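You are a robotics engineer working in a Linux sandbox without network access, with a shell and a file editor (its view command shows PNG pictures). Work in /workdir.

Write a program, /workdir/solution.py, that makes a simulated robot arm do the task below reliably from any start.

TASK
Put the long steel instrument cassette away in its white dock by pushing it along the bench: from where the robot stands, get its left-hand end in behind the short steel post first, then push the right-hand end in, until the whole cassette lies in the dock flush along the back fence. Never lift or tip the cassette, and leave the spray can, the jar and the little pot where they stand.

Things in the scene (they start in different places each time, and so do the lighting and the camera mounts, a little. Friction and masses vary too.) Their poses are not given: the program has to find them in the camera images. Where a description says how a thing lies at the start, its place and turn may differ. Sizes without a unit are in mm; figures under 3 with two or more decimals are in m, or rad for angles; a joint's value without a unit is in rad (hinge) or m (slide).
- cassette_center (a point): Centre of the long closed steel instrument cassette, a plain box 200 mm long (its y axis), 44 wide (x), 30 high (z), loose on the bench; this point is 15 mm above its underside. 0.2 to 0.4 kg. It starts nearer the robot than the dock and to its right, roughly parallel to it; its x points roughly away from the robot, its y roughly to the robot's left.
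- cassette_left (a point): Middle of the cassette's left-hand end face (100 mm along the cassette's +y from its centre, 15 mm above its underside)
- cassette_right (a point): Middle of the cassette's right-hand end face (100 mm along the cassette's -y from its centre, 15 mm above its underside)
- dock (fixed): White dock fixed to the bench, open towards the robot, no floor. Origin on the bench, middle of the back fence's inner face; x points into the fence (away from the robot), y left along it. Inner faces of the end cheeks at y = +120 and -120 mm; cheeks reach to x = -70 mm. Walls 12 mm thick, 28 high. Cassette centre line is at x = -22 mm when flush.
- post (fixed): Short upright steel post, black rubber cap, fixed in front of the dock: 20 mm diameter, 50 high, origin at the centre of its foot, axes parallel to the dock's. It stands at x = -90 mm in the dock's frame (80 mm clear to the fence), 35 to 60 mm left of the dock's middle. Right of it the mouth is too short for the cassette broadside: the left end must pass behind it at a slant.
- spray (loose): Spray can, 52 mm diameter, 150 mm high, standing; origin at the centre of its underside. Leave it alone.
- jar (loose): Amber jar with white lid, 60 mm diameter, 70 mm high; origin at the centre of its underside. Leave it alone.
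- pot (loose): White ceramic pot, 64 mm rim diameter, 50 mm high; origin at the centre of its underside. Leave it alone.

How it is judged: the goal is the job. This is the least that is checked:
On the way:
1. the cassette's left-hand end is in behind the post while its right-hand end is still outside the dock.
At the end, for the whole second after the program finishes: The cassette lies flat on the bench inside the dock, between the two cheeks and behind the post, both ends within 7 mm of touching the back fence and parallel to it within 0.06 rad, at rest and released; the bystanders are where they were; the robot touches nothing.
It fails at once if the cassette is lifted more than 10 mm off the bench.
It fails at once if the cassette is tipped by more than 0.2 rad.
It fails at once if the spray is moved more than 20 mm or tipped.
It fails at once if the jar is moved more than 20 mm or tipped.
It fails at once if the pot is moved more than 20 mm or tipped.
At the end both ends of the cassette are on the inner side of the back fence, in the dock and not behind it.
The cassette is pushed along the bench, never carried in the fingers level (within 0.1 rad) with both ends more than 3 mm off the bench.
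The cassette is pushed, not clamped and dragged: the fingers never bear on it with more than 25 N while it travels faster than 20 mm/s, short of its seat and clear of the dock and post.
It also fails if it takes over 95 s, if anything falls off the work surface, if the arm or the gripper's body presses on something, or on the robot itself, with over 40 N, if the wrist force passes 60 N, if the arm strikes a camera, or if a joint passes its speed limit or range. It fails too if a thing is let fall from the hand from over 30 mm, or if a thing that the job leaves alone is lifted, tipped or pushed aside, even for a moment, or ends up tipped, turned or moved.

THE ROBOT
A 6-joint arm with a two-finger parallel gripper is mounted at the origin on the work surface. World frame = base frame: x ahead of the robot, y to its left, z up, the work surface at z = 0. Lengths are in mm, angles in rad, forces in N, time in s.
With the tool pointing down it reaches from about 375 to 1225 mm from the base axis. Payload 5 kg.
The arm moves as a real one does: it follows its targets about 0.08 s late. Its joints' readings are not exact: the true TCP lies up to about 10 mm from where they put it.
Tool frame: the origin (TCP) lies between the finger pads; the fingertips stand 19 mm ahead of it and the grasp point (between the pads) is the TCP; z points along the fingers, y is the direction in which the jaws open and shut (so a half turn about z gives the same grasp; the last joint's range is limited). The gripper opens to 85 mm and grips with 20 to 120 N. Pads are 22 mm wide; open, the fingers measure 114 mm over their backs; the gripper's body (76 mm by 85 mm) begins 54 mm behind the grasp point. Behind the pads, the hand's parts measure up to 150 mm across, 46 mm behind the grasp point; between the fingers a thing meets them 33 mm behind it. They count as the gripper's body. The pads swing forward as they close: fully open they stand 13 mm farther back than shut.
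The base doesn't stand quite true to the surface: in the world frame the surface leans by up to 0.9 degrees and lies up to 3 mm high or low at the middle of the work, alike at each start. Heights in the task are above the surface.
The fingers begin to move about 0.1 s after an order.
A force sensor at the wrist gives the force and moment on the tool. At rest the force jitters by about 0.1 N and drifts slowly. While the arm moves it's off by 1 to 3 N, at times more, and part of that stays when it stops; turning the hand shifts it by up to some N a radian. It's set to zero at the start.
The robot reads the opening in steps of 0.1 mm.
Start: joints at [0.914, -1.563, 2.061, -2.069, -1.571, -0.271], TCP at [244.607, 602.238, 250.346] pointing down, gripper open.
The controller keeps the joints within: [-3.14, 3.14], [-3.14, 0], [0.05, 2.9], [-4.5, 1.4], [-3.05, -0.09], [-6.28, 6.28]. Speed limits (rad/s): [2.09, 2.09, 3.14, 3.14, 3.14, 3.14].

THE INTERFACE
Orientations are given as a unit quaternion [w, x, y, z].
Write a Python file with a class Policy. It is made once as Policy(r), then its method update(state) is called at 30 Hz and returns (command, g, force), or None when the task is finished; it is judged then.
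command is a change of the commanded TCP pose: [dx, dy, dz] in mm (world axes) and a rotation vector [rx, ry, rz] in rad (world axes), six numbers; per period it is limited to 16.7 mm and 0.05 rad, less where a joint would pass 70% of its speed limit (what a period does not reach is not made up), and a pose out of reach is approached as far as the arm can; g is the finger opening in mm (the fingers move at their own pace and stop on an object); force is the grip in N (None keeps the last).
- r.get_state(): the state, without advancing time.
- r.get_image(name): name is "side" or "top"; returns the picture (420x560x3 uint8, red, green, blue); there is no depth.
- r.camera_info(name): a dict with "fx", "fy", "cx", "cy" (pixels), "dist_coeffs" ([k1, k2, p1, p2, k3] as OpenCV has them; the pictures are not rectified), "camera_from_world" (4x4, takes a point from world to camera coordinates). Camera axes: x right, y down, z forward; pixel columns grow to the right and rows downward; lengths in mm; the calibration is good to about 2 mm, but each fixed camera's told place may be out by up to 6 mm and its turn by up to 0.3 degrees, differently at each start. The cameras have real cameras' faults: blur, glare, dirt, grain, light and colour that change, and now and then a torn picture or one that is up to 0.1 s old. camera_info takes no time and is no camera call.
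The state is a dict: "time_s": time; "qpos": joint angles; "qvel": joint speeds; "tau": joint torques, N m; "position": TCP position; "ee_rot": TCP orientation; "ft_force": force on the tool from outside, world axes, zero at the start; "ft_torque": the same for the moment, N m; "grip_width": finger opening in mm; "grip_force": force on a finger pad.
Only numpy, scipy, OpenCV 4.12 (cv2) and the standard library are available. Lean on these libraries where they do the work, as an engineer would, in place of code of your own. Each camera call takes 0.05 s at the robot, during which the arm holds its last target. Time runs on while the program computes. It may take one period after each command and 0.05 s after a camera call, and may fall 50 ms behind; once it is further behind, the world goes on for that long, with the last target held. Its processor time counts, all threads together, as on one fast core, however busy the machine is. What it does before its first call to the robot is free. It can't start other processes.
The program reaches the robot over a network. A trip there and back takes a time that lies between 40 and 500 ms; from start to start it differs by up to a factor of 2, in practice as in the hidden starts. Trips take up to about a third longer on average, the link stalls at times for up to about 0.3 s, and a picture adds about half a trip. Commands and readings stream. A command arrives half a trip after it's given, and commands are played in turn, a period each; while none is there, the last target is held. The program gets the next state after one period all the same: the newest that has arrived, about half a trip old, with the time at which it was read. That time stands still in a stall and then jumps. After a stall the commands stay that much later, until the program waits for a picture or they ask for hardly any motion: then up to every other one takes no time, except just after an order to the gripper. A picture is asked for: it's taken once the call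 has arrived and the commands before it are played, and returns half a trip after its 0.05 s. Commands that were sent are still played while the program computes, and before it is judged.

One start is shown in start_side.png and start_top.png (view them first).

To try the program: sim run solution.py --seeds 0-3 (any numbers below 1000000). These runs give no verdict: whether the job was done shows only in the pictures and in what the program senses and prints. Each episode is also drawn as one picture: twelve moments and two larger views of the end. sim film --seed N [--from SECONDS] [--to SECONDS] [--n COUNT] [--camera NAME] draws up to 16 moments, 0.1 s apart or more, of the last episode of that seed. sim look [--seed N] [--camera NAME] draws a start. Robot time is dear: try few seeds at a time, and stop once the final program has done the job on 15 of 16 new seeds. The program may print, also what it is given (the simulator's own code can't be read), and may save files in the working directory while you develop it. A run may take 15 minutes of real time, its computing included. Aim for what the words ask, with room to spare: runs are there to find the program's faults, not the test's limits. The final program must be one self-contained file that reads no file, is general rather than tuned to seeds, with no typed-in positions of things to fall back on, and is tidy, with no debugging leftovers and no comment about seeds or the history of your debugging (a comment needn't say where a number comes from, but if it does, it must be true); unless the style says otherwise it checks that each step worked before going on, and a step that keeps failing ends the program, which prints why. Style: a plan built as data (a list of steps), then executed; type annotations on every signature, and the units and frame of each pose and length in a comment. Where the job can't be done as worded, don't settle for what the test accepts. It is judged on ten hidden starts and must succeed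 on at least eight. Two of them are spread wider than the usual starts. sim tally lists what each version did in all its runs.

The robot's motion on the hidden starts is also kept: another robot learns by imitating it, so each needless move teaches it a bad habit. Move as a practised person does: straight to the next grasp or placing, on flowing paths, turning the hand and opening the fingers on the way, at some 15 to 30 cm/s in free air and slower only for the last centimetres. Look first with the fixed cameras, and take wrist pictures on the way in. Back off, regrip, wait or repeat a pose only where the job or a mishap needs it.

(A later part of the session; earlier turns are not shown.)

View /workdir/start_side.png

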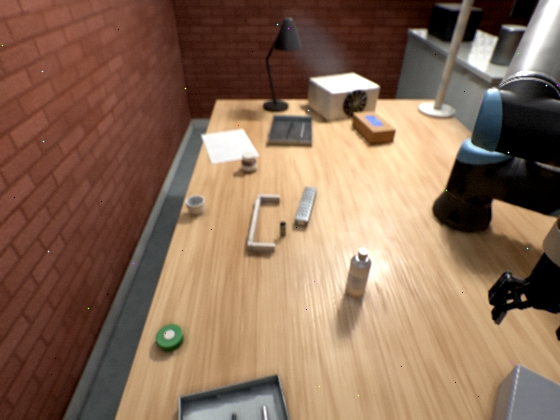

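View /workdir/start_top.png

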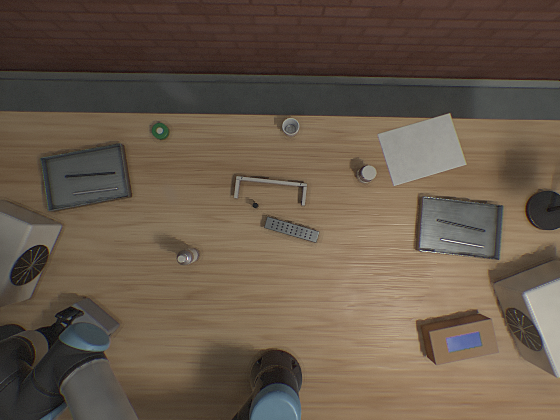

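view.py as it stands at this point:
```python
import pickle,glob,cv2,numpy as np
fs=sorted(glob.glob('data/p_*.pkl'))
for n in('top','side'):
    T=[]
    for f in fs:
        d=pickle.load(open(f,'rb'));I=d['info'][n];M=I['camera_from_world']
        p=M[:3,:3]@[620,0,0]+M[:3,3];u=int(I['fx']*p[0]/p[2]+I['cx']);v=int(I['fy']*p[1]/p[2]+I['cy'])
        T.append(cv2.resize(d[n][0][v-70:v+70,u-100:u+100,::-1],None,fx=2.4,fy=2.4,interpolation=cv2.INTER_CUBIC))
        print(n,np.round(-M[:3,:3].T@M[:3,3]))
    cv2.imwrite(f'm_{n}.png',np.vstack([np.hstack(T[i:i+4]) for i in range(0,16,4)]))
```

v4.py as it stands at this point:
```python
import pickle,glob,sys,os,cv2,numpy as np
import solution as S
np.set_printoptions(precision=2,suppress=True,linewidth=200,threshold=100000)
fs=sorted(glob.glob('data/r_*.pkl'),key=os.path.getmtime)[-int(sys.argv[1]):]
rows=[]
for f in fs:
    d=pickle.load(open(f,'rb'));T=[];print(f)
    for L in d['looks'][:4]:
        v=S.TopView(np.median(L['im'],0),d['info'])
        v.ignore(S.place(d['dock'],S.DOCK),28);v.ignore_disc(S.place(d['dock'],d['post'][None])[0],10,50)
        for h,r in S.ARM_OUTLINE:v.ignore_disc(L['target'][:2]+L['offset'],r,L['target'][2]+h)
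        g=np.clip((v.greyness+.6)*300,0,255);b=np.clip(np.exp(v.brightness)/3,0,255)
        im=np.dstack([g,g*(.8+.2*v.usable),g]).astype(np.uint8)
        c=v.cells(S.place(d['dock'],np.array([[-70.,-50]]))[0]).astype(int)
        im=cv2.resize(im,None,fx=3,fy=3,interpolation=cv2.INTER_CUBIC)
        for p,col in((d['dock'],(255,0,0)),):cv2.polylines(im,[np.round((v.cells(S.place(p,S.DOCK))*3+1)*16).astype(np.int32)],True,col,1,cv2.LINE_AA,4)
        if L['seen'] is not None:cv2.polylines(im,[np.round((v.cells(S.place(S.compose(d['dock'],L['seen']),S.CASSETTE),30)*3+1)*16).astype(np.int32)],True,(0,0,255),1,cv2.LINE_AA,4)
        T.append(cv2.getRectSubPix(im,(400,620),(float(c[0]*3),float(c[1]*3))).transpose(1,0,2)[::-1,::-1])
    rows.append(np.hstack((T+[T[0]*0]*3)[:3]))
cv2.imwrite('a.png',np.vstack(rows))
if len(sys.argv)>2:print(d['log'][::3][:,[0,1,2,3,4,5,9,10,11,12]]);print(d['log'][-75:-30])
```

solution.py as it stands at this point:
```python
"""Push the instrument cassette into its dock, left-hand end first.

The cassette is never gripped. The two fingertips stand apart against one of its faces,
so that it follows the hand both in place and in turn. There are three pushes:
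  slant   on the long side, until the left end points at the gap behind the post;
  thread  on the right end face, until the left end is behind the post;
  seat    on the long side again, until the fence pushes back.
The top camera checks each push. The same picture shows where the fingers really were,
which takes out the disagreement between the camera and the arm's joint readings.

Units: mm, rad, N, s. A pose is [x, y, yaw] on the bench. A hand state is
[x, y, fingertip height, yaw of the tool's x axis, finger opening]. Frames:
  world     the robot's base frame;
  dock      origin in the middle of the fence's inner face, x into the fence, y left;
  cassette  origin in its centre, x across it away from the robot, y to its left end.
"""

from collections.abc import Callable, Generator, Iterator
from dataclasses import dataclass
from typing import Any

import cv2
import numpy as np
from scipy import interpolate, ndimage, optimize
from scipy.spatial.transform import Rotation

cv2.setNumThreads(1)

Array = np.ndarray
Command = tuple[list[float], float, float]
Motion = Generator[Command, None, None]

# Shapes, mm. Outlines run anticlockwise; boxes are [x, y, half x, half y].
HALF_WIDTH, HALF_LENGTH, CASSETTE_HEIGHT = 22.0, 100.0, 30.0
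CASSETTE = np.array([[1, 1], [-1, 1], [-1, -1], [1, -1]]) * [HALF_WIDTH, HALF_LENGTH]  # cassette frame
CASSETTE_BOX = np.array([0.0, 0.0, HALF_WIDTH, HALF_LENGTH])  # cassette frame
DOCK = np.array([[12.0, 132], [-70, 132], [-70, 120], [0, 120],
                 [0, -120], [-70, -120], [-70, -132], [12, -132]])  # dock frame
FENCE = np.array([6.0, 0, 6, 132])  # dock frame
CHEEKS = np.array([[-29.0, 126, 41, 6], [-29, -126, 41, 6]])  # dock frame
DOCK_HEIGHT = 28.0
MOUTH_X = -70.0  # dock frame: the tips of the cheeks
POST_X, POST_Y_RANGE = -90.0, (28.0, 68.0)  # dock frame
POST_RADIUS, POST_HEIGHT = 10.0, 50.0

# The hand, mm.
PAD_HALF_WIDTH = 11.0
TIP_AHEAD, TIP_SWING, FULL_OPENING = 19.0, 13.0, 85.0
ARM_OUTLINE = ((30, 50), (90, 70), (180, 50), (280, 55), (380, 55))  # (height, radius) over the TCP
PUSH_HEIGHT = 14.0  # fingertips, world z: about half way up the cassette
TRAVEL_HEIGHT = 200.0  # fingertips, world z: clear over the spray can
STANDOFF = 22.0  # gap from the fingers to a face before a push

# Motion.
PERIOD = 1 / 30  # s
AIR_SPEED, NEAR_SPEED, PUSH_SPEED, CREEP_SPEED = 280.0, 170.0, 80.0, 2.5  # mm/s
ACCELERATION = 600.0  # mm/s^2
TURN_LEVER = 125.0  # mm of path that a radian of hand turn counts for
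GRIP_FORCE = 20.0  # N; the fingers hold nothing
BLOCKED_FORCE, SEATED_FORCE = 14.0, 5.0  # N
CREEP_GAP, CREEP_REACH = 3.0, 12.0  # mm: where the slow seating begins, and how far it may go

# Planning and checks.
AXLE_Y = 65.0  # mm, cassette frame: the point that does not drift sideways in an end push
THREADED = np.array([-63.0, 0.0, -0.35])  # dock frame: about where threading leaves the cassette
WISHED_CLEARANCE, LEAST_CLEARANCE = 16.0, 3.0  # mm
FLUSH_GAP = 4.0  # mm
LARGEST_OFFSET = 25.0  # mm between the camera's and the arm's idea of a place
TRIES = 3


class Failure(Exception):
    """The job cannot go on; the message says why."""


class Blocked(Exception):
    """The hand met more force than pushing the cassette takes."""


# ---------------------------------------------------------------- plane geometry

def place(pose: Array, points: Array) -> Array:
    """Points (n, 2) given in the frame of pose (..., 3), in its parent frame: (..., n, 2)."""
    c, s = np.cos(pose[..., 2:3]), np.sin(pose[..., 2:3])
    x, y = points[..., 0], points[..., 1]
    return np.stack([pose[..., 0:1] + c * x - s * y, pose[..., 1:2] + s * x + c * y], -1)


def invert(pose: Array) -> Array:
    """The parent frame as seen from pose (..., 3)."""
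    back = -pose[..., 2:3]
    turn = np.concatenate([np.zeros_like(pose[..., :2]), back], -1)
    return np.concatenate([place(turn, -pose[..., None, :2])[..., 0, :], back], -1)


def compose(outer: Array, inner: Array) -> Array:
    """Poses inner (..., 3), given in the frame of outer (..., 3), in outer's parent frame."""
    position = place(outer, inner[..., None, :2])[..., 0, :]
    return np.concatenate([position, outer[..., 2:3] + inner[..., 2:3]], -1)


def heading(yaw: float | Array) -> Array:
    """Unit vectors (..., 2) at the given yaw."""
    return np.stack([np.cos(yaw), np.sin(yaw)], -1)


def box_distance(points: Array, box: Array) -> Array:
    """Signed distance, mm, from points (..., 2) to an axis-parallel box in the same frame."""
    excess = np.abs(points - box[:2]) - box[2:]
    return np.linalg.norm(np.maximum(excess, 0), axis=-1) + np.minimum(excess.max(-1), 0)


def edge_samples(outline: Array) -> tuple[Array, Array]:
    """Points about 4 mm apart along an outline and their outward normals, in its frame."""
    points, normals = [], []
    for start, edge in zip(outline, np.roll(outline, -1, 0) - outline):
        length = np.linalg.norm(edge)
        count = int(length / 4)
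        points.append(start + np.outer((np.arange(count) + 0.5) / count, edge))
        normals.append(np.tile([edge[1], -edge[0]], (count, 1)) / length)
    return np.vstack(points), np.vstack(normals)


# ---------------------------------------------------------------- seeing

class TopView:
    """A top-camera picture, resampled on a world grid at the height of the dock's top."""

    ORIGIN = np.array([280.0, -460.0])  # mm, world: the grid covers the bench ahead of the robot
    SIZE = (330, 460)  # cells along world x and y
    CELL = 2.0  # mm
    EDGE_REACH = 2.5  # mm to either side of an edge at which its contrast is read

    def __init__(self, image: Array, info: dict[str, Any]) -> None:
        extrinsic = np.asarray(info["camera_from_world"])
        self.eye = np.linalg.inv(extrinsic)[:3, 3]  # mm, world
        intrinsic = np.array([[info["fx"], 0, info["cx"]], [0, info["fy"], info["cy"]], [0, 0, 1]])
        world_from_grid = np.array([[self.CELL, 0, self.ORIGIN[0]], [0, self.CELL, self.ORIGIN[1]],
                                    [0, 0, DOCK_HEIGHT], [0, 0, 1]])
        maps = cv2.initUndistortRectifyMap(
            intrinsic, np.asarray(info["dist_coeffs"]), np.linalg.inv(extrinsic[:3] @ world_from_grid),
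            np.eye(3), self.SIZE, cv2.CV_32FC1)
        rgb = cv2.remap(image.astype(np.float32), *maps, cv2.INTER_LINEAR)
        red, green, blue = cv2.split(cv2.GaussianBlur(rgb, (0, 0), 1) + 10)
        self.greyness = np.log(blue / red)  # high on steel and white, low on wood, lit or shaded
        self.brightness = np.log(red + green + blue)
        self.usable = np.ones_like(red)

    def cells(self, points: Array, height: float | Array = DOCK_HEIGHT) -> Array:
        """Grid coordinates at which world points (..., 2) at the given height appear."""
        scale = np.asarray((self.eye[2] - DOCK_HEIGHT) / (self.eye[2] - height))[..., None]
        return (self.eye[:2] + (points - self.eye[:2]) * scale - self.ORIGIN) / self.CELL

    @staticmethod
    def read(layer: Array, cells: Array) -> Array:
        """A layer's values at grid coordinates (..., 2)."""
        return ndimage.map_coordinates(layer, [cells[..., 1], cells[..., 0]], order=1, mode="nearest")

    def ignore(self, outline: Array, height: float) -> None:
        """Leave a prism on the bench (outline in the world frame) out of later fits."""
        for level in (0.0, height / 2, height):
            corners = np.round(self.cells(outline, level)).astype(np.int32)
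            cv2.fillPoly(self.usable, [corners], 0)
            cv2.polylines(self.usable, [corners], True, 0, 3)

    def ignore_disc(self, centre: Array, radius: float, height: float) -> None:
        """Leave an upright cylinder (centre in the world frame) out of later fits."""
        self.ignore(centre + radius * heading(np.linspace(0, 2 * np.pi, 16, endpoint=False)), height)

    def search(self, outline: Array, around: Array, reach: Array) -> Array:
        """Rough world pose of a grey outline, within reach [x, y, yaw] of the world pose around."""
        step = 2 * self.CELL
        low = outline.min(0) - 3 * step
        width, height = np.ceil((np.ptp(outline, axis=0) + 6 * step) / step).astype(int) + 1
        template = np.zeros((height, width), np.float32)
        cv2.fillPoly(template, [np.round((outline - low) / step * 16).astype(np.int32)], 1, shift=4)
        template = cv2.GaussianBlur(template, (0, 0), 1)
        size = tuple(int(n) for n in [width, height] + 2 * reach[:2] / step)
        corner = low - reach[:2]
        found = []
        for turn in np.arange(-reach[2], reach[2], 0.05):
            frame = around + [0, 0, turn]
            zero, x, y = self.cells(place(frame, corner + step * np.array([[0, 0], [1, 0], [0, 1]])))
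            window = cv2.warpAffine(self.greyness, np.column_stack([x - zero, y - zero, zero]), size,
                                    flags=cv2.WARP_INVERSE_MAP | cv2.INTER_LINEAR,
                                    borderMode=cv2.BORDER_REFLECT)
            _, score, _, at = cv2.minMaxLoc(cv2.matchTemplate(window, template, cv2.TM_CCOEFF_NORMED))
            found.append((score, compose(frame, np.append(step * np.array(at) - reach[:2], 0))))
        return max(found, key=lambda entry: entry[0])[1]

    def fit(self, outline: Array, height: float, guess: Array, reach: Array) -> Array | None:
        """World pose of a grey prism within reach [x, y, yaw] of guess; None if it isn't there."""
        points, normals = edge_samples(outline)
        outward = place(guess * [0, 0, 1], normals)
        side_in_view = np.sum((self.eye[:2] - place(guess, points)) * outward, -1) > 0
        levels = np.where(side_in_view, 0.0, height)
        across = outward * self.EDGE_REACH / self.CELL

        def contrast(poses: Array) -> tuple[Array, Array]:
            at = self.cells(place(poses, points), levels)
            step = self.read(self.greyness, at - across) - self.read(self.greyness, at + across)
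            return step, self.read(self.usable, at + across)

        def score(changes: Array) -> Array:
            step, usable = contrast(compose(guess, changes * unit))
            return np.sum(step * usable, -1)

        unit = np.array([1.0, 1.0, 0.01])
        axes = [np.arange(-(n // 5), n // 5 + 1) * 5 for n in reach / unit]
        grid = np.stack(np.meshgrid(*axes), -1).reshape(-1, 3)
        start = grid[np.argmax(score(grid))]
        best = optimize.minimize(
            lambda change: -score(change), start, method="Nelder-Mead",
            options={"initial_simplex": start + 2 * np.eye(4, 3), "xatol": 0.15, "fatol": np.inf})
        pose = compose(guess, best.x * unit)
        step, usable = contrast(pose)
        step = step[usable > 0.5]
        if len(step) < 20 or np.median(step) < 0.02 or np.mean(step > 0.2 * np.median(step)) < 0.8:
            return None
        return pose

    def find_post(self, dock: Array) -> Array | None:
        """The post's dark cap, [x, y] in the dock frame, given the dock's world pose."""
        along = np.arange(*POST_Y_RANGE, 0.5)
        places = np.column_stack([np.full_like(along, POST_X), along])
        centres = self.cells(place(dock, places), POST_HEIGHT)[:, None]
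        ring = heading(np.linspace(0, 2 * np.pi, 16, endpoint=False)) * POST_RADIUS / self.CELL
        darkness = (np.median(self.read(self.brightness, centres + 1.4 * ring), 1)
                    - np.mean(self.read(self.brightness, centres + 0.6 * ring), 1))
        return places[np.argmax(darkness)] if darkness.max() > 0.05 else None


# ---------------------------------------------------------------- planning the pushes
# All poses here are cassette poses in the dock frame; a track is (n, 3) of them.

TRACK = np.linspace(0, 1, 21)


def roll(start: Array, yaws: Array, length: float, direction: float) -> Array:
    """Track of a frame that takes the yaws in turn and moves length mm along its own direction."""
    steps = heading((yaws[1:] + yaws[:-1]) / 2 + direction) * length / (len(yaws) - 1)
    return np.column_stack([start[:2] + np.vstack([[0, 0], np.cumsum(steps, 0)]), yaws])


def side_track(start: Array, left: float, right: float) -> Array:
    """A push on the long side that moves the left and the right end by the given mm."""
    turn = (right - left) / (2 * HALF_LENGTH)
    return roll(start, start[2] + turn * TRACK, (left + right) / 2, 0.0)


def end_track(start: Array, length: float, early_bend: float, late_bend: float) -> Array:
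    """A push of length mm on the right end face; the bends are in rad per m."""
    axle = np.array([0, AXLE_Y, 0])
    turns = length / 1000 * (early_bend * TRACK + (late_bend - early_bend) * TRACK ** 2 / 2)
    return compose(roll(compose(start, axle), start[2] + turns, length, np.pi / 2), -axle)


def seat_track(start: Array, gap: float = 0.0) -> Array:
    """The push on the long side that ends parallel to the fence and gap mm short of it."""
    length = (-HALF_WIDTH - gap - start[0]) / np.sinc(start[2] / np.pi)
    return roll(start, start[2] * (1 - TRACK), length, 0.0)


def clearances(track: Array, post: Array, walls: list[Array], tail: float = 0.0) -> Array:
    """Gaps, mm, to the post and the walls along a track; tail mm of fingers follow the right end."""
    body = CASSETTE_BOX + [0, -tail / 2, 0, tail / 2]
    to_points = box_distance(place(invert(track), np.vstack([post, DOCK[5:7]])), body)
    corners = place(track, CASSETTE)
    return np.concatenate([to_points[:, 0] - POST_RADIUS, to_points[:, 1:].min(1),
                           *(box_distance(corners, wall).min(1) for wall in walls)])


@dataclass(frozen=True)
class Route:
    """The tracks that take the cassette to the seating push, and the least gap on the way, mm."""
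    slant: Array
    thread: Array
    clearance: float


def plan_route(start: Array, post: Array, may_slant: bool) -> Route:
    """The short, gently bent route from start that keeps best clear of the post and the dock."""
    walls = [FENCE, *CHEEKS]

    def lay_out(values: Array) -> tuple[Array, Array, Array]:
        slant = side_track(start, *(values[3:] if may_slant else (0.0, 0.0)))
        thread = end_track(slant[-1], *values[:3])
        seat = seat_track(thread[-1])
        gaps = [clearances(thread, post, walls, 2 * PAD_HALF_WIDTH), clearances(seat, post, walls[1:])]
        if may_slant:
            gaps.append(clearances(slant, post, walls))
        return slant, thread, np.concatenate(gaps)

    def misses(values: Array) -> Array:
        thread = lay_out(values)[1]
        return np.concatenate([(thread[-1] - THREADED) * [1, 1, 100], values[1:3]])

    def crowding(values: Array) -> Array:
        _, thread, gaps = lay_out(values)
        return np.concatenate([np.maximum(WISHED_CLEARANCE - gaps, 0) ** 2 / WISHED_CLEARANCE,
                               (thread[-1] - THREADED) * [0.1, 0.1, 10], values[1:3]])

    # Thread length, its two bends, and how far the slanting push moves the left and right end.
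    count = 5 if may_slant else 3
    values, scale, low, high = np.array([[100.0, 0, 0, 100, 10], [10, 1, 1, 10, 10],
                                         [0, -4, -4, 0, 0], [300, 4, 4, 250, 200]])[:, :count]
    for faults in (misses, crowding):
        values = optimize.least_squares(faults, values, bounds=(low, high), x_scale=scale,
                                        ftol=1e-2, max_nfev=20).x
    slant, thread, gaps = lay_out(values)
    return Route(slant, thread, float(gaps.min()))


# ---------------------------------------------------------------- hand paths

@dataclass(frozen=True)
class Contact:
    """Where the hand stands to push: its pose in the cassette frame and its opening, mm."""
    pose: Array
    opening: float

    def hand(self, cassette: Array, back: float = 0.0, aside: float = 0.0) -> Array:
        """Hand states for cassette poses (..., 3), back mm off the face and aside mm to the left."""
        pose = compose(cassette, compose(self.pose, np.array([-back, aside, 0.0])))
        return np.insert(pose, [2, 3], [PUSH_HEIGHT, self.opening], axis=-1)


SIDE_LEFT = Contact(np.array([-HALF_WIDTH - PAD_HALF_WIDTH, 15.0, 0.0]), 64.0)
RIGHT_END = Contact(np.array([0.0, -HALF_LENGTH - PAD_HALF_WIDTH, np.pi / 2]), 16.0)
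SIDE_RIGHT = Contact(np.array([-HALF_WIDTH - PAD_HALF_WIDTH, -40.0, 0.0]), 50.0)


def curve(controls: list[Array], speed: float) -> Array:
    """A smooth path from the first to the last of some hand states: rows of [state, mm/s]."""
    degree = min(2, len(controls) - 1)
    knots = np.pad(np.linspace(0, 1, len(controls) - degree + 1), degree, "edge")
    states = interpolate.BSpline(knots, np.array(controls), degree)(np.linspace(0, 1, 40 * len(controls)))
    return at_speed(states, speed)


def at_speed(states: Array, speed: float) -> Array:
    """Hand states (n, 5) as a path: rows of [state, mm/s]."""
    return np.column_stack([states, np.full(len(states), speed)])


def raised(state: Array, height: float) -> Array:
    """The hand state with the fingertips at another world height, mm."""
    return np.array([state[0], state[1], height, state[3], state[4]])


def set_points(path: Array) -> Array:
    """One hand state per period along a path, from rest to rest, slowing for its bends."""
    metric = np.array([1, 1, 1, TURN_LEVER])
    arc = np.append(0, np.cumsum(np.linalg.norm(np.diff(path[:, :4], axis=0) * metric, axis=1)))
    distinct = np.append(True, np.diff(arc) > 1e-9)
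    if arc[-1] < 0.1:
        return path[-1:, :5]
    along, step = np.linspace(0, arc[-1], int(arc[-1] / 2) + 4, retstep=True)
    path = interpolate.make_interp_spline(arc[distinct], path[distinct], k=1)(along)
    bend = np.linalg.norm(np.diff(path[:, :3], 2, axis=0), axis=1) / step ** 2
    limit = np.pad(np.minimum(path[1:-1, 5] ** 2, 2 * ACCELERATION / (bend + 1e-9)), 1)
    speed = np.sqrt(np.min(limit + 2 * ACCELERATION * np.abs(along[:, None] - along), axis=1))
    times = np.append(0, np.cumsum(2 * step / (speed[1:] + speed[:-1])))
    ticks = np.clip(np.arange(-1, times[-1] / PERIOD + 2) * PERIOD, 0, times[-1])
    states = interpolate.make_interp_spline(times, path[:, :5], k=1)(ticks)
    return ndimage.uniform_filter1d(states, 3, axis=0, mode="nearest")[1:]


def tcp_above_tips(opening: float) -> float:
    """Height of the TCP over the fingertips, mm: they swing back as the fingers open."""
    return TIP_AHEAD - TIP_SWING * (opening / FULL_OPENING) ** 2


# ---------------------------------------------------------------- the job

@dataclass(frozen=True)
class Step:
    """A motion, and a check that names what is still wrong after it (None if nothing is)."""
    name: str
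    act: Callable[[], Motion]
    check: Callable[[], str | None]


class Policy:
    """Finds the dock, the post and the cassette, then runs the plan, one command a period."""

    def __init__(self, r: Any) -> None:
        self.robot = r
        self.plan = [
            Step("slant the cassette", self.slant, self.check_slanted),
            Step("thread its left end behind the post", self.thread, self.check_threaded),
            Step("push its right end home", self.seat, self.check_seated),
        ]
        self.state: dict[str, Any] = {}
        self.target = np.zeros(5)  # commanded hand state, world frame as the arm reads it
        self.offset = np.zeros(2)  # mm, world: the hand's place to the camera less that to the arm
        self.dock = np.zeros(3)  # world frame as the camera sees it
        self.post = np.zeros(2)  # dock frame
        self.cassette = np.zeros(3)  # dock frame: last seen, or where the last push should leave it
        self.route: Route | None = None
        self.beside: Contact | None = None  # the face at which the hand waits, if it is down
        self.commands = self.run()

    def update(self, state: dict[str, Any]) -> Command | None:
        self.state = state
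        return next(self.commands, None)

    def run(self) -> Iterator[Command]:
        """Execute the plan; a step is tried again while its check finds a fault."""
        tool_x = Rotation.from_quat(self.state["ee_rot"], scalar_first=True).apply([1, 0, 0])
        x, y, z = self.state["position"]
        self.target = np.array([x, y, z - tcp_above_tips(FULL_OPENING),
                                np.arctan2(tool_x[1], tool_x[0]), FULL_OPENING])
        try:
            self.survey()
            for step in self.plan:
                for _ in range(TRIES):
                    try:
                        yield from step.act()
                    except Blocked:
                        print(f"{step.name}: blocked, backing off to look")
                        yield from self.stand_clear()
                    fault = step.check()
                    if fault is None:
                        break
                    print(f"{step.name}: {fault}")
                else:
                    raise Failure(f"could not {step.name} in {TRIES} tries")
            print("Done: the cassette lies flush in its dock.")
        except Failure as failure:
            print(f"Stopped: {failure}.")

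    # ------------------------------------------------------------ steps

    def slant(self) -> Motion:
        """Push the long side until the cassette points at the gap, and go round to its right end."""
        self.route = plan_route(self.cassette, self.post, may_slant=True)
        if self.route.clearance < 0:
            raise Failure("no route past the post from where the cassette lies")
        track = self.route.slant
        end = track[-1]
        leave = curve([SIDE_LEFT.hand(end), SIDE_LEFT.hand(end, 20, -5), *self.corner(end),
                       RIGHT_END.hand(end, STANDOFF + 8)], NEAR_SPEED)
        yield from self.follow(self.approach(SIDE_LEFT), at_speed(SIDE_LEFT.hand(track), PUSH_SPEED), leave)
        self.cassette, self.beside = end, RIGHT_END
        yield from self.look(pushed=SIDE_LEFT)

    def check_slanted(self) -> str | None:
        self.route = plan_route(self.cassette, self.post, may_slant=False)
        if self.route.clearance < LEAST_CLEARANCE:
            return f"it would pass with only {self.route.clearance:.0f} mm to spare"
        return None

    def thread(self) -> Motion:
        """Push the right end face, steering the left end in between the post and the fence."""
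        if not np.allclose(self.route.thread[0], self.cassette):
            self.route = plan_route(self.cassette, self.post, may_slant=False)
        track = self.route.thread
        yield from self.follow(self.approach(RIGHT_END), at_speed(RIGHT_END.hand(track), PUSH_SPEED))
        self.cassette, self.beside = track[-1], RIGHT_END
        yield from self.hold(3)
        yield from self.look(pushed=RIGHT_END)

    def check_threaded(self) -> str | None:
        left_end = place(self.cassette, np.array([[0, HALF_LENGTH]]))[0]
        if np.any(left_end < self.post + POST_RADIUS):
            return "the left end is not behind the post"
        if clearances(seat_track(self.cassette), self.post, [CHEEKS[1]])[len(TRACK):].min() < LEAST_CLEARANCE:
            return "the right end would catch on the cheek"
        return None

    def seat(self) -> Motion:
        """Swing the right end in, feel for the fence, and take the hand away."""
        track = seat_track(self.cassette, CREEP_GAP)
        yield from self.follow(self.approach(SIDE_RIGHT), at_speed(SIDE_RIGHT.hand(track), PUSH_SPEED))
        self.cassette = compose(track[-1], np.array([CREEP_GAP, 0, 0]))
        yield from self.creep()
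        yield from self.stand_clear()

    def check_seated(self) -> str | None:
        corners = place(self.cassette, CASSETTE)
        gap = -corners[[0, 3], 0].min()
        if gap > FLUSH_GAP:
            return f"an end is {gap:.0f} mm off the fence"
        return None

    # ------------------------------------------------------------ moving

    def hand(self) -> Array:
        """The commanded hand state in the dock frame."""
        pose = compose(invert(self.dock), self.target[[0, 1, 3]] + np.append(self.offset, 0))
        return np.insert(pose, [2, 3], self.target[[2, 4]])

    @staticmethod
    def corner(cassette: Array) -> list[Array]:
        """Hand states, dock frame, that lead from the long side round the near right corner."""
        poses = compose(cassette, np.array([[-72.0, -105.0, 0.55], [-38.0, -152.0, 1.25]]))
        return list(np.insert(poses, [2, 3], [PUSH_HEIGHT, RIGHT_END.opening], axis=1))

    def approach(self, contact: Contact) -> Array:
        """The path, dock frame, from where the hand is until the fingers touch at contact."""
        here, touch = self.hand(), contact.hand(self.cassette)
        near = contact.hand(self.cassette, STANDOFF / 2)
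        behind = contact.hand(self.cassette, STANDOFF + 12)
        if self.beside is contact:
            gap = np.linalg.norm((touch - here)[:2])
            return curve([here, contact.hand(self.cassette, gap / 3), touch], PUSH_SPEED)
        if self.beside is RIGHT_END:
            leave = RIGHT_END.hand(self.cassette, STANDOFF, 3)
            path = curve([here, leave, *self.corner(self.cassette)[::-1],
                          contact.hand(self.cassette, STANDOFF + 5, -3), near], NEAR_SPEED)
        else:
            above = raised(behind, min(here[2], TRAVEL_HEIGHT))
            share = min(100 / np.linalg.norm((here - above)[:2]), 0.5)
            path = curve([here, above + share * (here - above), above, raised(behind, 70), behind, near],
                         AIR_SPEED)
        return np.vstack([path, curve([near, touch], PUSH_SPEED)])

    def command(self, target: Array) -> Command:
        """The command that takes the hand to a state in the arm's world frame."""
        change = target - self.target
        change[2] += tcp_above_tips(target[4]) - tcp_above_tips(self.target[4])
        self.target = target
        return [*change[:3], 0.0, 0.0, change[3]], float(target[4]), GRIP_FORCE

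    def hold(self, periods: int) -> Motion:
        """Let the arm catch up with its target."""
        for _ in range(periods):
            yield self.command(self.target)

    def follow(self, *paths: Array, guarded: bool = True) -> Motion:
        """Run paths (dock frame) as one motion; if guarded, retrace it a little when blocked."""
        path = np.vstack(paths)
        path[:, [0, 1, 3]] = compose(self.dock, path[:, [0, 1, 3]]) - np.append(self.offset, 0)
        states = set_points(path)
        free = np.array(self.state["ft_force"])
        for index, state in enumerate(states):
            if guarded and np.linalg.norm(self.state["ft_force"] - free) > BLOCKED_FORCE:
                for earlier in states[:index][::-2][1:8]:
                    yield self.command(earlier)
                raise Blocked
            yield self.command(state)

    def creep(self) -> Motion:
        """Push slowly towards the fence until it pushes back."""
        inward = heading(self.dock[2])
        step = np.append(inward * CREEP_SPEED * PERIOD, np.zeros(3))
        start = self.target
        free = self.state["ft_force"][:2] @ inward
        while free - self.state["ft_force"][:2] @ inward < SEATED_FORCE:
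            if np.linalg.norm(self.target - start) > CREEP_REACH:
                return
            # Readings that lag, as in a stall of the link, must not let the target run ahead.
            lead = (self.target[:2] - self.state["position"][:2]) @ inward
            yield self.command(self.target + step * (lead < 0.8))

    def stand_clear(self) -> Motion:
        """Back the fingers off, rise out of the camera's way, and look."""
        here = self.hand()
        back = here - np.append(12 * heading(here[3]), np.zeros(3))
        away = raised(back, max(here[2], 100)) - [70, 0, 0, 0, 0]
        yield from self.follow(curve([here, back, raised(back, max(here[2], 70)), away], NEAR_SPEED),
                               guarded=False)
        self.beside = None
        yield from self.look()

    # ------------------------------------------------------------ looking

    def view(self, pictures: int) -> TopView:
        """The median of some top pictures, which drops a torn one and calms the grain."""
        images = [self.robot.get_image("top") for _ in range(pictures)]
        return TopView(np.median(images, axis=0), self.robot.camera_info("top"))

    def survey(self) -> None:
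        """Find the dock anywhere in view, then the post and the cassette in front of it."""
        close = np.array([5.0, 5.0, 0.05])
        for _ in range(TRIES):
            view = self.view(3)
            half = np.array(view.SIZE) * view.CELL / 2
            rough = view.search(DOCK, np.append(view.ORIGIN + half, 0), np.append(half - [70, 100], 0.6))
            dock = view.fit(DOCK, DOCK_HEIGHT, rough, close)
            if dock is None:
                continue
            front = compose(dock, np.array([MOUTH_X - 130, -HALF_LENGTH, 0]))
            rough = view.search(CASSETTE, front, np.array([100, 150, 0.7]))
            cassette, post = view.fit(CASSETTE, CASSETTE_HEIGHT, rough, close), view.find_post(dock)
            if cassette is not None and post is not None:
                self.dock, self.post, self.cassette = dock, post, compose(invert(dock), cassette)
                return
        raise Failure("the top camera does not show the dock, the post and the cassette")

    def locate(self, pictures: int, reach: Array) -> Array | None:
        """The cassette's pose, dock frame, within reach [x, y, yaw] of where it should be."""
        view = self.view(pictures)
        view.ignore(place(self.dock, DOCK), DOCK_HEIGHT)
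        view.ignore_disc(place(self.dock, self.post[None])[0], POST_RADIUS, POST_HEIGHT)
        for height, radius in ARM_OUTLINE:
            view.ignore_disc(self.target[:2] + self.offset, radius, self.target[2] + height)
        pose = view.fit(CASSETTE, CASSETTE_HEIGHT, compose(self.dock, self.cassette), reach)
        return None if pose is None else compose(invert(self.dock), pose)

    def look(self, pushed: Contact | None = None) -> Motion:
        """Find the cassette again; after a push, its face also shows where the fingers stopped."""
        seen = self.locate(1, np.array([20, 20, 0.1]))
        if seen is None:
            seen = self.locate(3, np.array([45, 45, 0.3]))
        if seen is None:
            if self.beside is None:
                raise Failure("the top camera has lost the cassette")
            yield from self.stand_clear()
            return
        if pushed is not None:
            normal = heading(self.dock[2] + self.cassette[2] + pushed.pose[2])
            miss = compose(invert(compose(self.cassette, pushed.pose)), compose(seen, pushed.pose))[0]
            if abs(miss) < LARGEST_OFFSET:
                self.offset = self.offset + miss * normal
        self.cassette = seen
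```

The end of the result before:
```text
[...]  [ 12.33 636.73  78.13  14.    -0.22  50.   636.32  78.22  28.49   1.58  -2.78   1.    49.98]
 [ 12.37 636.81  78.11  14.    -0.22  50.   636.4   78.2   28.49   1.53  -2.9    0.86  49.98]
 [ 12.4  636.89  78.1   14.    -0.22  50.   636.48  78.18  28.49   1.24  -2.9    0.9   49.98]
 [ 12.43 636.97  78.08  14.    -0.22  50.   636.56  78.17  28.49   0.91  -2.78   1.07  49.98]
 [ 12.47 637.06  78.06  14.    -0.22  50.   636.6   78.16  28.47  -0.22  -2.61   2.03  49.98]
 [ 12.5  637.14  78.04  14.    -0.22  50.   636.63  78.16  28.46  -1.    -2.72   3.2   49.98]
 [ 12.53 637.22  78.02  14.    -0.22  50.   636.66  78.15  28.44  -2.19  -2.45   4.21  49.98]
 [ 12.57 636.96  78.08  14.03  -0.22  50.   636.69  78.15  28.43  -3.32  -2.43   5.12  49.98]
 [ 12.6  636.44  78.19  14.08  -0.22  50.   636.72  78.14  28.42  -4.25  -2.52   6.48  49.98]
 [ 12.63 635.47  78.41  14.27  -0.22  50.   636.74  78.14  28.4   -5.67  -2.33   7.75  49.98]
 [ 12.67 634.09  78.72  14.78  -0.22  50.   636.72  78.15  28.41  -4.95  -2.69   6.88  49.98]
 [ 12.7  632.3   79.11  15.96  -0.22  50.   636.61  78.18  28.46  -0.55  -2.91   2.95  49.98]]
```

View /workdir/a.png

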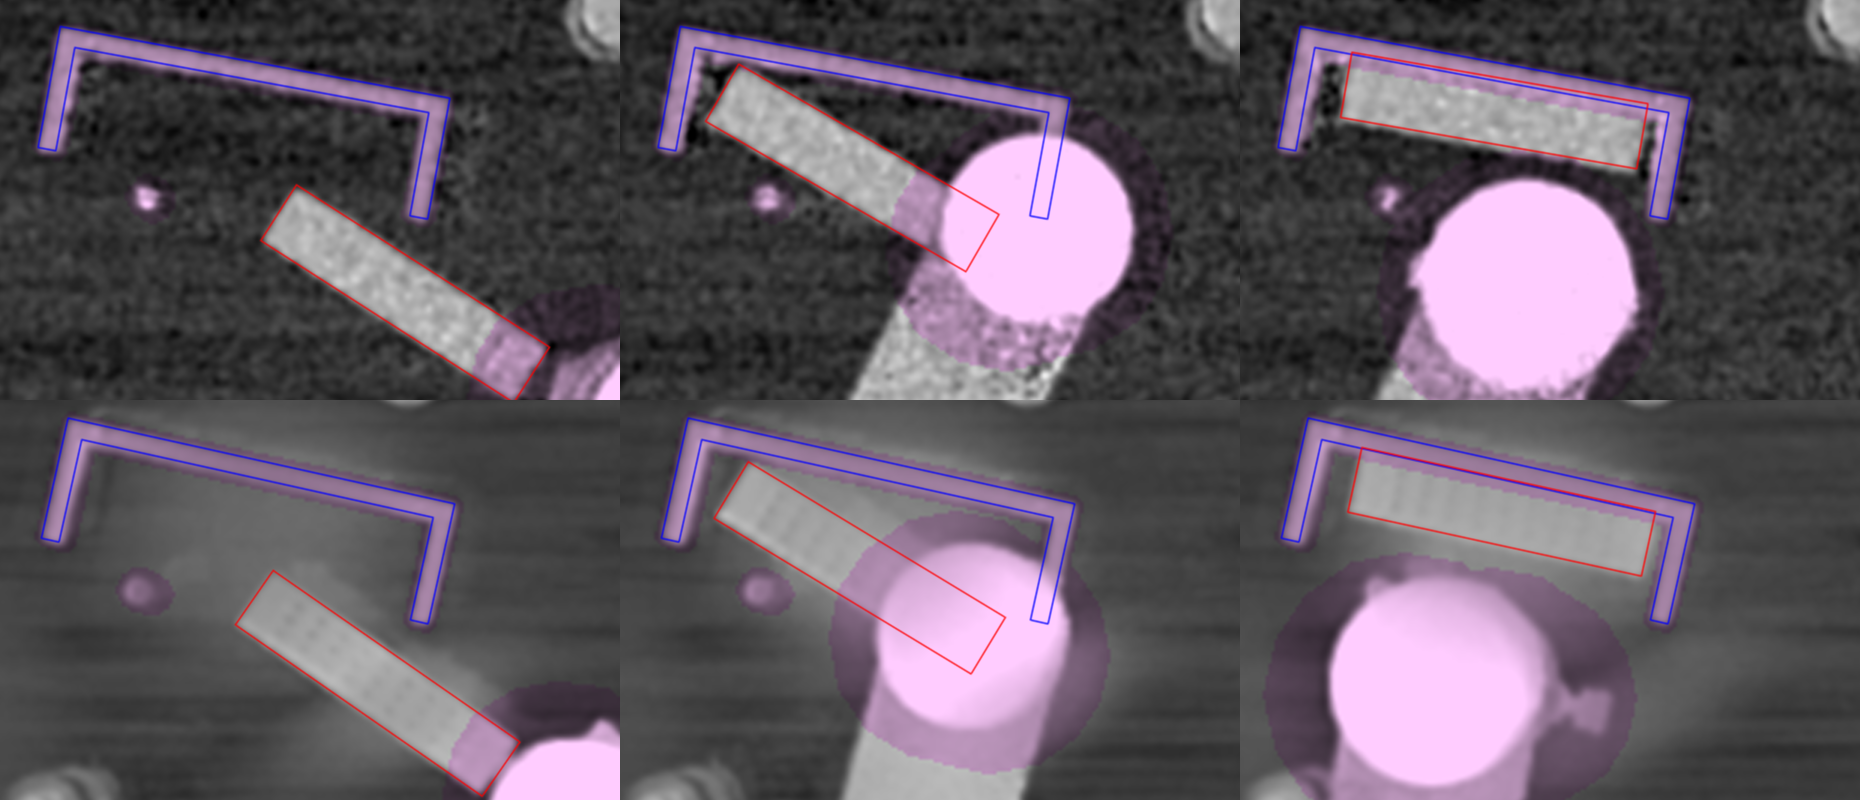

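```bash
cd /workdir; cat > bias.py <<'E'
import pickle,glob,numpy as np,cv2,re
from scipy import optimize
np.set_printoptions(precision=2,suppress=True,linewidth=200)
src=open('solution.py').read()
def load(side):
    g={'__name__':'solution'};import solution
    exec(src.replace('np.where(side_in_view, 0.0, height)','np.where(side_in_view, %f*height, height)'%side),g);return g
import solution as S
G=[load(s) for s in(0,.5,1)]
H=np.array([[x,y] for x in(-11,0,11) for y in np.arange(-4,5)*18.])
items=[]
for f in sorted(glob.glob('data/p_*.pkl')):
    d=pickle.load(open(f,'rb'))
    class R:
        i=0
        def get_image(s,n):s.i+=1;return d[n][s.i%3]
        def camera_info(s,n):return d['info'][n]
    p=S.Policy(R());p.survey();items.append((d['top'][1],d['info']['top'],p.dock,p.post,p.cassette,None))
for f in sorted(glob.glob('data/r_*.pkl')):
    d=pickle.load(open(f,'rb'))
    for L in d['looks']:
        if L['seen'] is not None:items.append((L['im'][0],d['info'],d['dock'],d['post'],L['seen'],L))
for im,info,dock,post,cas,L in items:
    W=S.compose(dock,cas);out=[]
    for g in G:
        v=g['TopView'](im,info)
        if L:
            v.ignore(S.place(dock,S.DOCK),28)
            for h,r in S.ARM_OUTLINE:v.ignore_disc(L['target'][:2]+L['offset'],r,L['target'][2]+h)
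        out.append(v.fit(S.CASSETTE,30,W,np.array([5,5,.05])))
    hp=v.brightness-cv2.GaussianBlur(v.brightness,(0,0),3);u=v.read(v.usable,v.cells(S.place(W,H),30))
    r=optimize.minimize(lambda q:(u*v.read(hp,v.cells(S.place(S.compose(W,q*[1,1,.01]),H),30))).sum(),np.zeros(3),method='Nelder-Mead',options=dict(initial_simplex=np.eye(4,3)))
    T=S.compose(W,r.x*[1,1,.01])
    print((T[:2]-v.eye[:2]).round(),*[None if o is None else S.compose(S.invert(T),o)*[1,1,100] for o in out],'holes',S.compose(S.invert(dock),T) if L else '')
E
python3 bias.py
```

```text
[-41. -61.] [ 0.03  1.37 -0.18] [ 0.03  1.37 -0.18] [ 0.03  1.37 -0.18] holes 
[-31.  85.] [ 0.41 -0.08  0.48] [0.62 0.08 0.44] [ 0.9  -0.01  0.55] holes 
[-148.  -97.] [-0.47  0.1  -0.21] [ 0.3   0.09 -0.08] [1.15 0.2  0.02] holes 
[-95.  46.] [0.17 0.08 0.03] [0.54 0.1  0.01] [0.97 0.16 0.09] holes 
[-103.  -38.] [0.07 0.49 0.45] [0.48 0.69 0.42] [1.   0.7  0.39] holes 
[ -6. -54.] [ 0.14  0.37 -0.17] [ 0.14  0.37 -0.17] [ 0.14  0.37 -0.17] holes 
[-92. -79.] [0.18 0.51 0.41] [0.59 0.51 0.52] [0.91 0.66 0.39] holes 
[ -87. -129.] [0.03 0.19 0.22] [0.59 0.33 0.16] [1.2  0.51 0.17] holes 
[ -14. -114.] [ 0.98  0.86 -0.56] [ 1.01  0.97 -0.64] [ 0.96  1.02 -0.59] holes 
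[-22. -32.] [ 0.53 -0.39  0.03] [ 0.53 -0.39  0.03] [ 0.53 -0.39  0.03] holes 
[-81.   7.] [-0.3   0.13 -0.15] [ 0.02 -0.15 -0.18] [ 0.48 -0.17 -0.05] holes 
[-139. -116.] [ 1.    1.08 -0.58] [ 1.5   1.38 -0.63] [ 1.97  1.69 -0.71] holes 
[-87. -14.] [-0.27  0.34  0.28] [0.18 0.44 0.08] [0.6  0.48 0.16] holes 
[-124. -223.] [ 0.67 -0.91 -0.05] [ 1.42  0.4  -0.07] [ 2.13  1.45 -0.02] holes 
[-35.  99.] [ 0.42 -0.16 -0.03] [ 0.48 -0.17 -0.02] [ 0.52 -0.33 -0.09] holes 
[-145.  146.] [0.22 0.13 0.85] [ 1.13 -0.12  0.87] [ 2.07 -0.5   0.86] holes 
[  6. -85.] [0.18 0.66 0.05] [0.06 0.27 0.38] [-0.19  0.55  0.3 ] holes [-122.14 -126.74   -0.39]
[89. 30.] [0.13 1.25 0.16] [0.08 1.33 0.07] [-0.44  0.96  0.11] holes [-60.61   0.99  -0.34]
[126.  16.] [2.28 0.35 1.08] [0.84 0.16 0.88] [-0.41  0.37  0.79] holes [-22.2   -5.69  -0.  ]
[13. 59.] [ 0.13 -0.99  0.37] [ 0.14 -0.88  0.38] [ 0.14 -0.73  0.29] holes [-115.86 -107.14   -0.39]
[ 89. 151.] [ 0.97 -0.74  2.62] [ 0.97 -0.74  2.62] [ 0.97 -0.74  2.62] holes [-61.53  -0.59  -0.35]
[126. 136.] [ 0.56 -0.25  0.26] [-0.34 -0.53  0.45] [-1.33 -0.79  0.82] holes [-21.74  -7.41   0.  ]
```

```bash
cd /workdir; python3 - <<'E'
s=open('solution.py').read()
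def rep(a,b):
    global s
    assert s.count(a)==1,a
    s=s.replace(a,b)
rep("DOCK = np.array([[12.0","HOLES = np.array([[11.0 * i, 18.0 * j] for i in range(-1, 2) for j in range(-4, 5)])  # cassette frame, in its lid\nDOCK = np.array([[12.0")
rep("""        self.usable = np.ones_like(red)
""","""        self.spots = cv2.GaussianBlur(self.brightness, (0, 0), 3) - self.brightness  # high on small dark marks
        self.usable = np.ones_like(red)
""")
rep('''guess: Array, reach: Array) -> Array | None:
        """World pose of a grey prism within reach [x, y, yaw] of guess; None if it isn't there."""''',
'''guess: Array, reach: Array,
            marks: Array | None = None) -> Array | None:
        """World pose of a grey prism within reach [x, y, yaw] of guess; None if it isn't there.

        Its edges place it; dark marks on its top, given in its own frame, sharpen the result.
        """''')
a=s.index("        def score(changes");b=s.index("        step, usable = contrast(pose)\n")
s=s[:a]+'''        def edge_score(poses: Array) -> Array:
            step, usable = contrast(poses)
            return np.sum(step * usable, -1)

        def full_score(pose: Array) -> Array:
            at = self.cells(place(pose, marks), height)
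            return edge_score(pose) + 4 * self.read(self.spots, at) @ self.read(self.usable, at)

        axes = [np.arange(-(n // 5), n // 5 + 1) * 5 for n in np.round(reach / POSE_UNIT)]
        poses = compose(guess, np.stack(np.meshgrid(*axes), -1).reshape(-1, 3) * POSE_UNIT)
        pose = climb(edge_score, poses[np.argmax(edge_score(poses))])
        if marks is not None:
            pose = climb(full_score, pose)
'''+s[b:]
rep('''class TopView:''','''POSE_UNIT = np.array([1.0, 1.0, 0.01])  # changes of pose that move the cassette's ends about 1 mm


def climb(score: Callable[[Array], Array], start: Array) -> Array:
    """The pose near start, in the same frame, at which score peaks."""
    best = optimize.minimize(
        lambda change: -score(start + change * POSE_UNIT), np.zeros(3), method="Nelder-Mead",
        options={"initial_simplex": 2 * np.eye(4, 3), "xatol": 0.15, "fatol": np.inf})
    return start + best.x * POSE_UNIT


class TopView:''')
rep("cassette, post = view.fit(CASSETTE, CASSETTE_HEIGHT, rough, close), view.find_post(dock)","cassette = view.fit(CASSETTE, CASSETTE_HEIGHT, rough, close, HOLES)\n            post = view.find_post(dock)")
rep("compose(self.dock, self.cassette), reach)","compose(self.dock, self.cassette), reach, HOLES)")
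rep("280.0, 170.0, 80.0, 2.5","280.0, 200.0, 80.0, 4.0")
rep("CREEP_GAP, CREEP_REACH = 3.0, 12.0","CREEP_GAP, CREEP_REACH = 6.0, 16.0")
rep("14.0, 5.0  # N","16.0, 5.0  # N")
rep("GRIP_FORCE = 20","TURN_SPEED = 1.45  # rad/s, just under what a command may ask\nGRIP_FORCE = 20")
rep("""    limit = np.pad(np.minimum(path[1:-1, 5] ** 2, 2 * ACCELERATION / (bend + 1e-9)), 1)
""","""    turn = np.abs(np.gradient(path[:, 3], step))
    top_speed = np.minimum(path[:, 5], TURN_SPEED / (turn + 1e-9))[1:-1]
    limit = np.pad(np.minimum(top_speed ** 2, 2 * ACCELERATION / (bend + 1e-9)), 1)
""")
rep("np.maximum(WISHED_CLEARANCE - gaps, 0) ** 2 / WISHED_CLEARANCE","np.maximum(WISHED_CLEARANCE - gaps, 0) ** 3 / 100")
rep("[0, -4, -4, 0, 0], [300, 4, 4, 250, 200]","[0, -6, -6, 0, 0], [300, 6, 6, 250, 200]")
open('solution.py','w').write(s)
E
cat > pl.py <<'E'
import numpy as np,solution as S
np.set_printoptions(precision=2,suppress=True,linewidth=200)
def show(st,py):
    post=np.array([-90.,py]);r=S.plan_route(np.array(st,float),post,True);W=[S.FENCE,*S.CHEEKS]
    m=lambda g:g.reshape(-1,21).min(1).round()
    print(st,py,r.slant[-1],r.thread[-1],r.thread[:,2].min().round(2),'sl',m(S.clearances(r.slant,post,W))[:2],'th',m(S.clearances(r.thread,post,W,22)),'se',m(S.clearances(S.seat_track(r.thread[-1]),post,W[1:])),
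      'off',np.array([S.plan_route(S.compose(r.slant[-1],np.array([e,0,0])),post,False).clearance for e in(-15,-8,8,15)]).round())
for py in(35,58):
  for st in([-165,-120,0],[-150,-85,.2],[-180,-85,-.2],[-150,-160,.25],[-180,-160,-.2],[-142,-70,0],[-142,-120,.35],[-142,-180,.35]):show(st,py)
# finger clearance on the corner paths
p=S.Policy(None);z=np.zeros(3)
def gap(path):
    g=[]
    for s in path:
        h=s[4]/2+14.5;f=np.array([[a,b] for a in(-11,11) for b in np.linspace(-h,h,9)]+[[0,h],[0,-h]])
        g.append(S.box_distance(S.place(s[[0,1,3]],f),S.CASSETTE_BOX).min())
    return np.round(g)
print(gap(S.set_points(S.curve([S.SIDE_LEFT.hand(z),S.SIDE_LEFT.hand(z,20,-5),*p.corner(z),S.RIGHT_END.hand(z,30)],200))))
p.beside=S.RIGHT_END;p.target=S.RIGHT_END.hand(z);print(gap(S.set_points(p.approach(S.SIDE_RIGHT))))
E
python3 pl.py
```

```text
[-165, -120, 0] 35 [-113.14 -130.26   -0.39] [-59.79  -2.16  -0.35] -0.39 sl [53. 14.] th [ 9.  8.  5. 21. 10.] se [ 9. 15. 21. 10.] off [ 4.  5. -1. -5.]
[-150, -85, 0.2] 35 [-94.22 -89.6   -0.36] [-59.95  -2.47  -0.35] -0.37 sl [11. 11.] th [ 9.  8.  5. 21. 10.] se [ 9. 15. 21. 10.] off [-3.  4. -2. -5.]
[-180, -85, -0.2] 35 [-115.19 -108.42   -0.49] [-59.91  -2.19  -0.35] -0.49 sl [30. 23.] th [ 9.  9.  5. 21.  9.] se [ 9. 15. 21. 10.] off [ 3.  5. -1. -5.]
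[-150, -160, 0.25] 35 [-107.61 -158.46   -0.18] [-58.93  -2.68  -0.34] -0.43 sl [83.  8.] th [ 8.  6.  5. 21. 12.] se [10. 15. 21. 10.] off [-4.  4.  0. -7.]
[-180, -160, -0.2] 35 [-132.23 -174.68   -0.4 ] [-59.83  -2.    -0.34] -0.4 sl [101.  14.] th [ 8.  8.  5. 20. 10.] se [ 9. 15. 20. 10.] off [ 5.  5.  3. -3.]
[-142, -70, 0] 35 [-97.94 -80.23  -0.46] [-60.14  -2.47  -0.36] -0.46 sl [ 0. 21.] th [ 9.  9.  5. 21.  9.] se [ 9. 15. 21.  9.] off [-2.  4. -3. -5.]
[-142, -120, 0.35] 35 [ -90.85 -115.37   -0.17] [-61.89   0.01  -0.37] -0.42 sl [38. -1.] th [ 4. -1.  5. 19. 19.] se [ 7. 16. 19. 11.] off [ -9.  -2.  -9. -16.]
[-142, -180, 0.35] 35 [-101.14 -174.15   -0.07] [-59.56  -1.9   -0.34] -0.43 sl [98.  6.] th [ 7.  6.  5. 20. 13.] se [ 9. 16. 20. 10.] off [-3.  1. -2. -9.]
[-165, -120, 0] 58 [-115.71 -129.43   -0.38] [-63.51   0.68  -0.34] -0.38 sl [76. 17.] th [12. 12. 10. 18. 13.] se [12. 17. 18. 13.] off [10. 10.  4. -5.]
[-150, -85, 0.2] 58 [-96.29 -88.82  -0.34] [-63.57   0.68  -0.34] -0.35 sl [33. 13.] th [12. 12. 10. 18. 13.] se [12. 17. 18. 13.] off [ 5. 10.  2. -5.]
[-180, -85, -0.2] 58 [-107.34 -106.72   -0.38] [-63.57   0.69  -0.34] -0.38 sl [51. 18.] th [12. 12. 10. 18. 13.] se [12. 17. 18. 13.] off [ 9. 10.  3. -5.]
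[-150, -160, 0.25] 58 [-109.33 -158.17   -0.16] [-63.64   0.75  -0.34] -0.41 sl [106.  11.] th [11. 11. 10. 18. 17.] se [12. 17. 18. 13.] off [ 6.  9.  3. -4.]
[-180, -160, -0.2] 58 [-131.67 -174.09   -0.37] [-63.64   0.82  -0.34] -0.37 sl [123.  16.] th [12. 12. 10. 18. 13.] se [12. 17. 18. 13.] off [10. 10.  7. -1.]
[-142, -70, 0] 58 [-96.14 -78.76  -0.38] [-63.55   0.6   -0.34] -0.38 sl [22. 18.] th [12. 12. 10. 18. 13.] se [12. 17. 18. 12.] off [ 4.  9.  2. -5.]
[-142, -120, 0.35] 58 [ -95.   -114.75   -0.13] [-74.52   4.97  -0.52] -0.52 sl [61.  3.] th [ 7.  3.  6. 17. 43.] se [ 8. 15. 17. 10.] off [ -2.   1.  -5. -12.]
[-142, -180, 0.35] 58 [-103.74 -174.02   -0.04] [-65.67   1.52  -0.37] -0.43 sl [121.  10.] th [11. 10.  9. 17. 22.] se [11. 17. 17. 12.] off [ 3.  6.  2. -5.]
[ 0.  1.  2.  3.  5.  7.  9. 11. 13. 14. 16. 17. 18. 18. 19. 20. 20. 20. 21. 21. 21. 22. 22. 22. 22. 22. 23. 24. 26. 27. 28. 29. 30. 31. 32. 32. 33. 33. 33. 34. 34. 34. 33. 33. 33. 32. 32. 32. 31.
 31. 31. 30. 30. 30. 30. 30. 30.]
[ 0.  1.  2.  3.  5.  8. 11. 15. 18. 22. 25. 28. 31. 33. 34. 35. 35. 35. 35. 35. 34. 33. 33. 32. 31. 31. 30. 30. 29. 29. 28. 28. 27. 27. 26. 26. 25. 25. 25. 25. 24. 24. 23. 22. 21. 19. 16. 13. 10.
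  8.  5.  3.  2.  1.  0. -0.]
```

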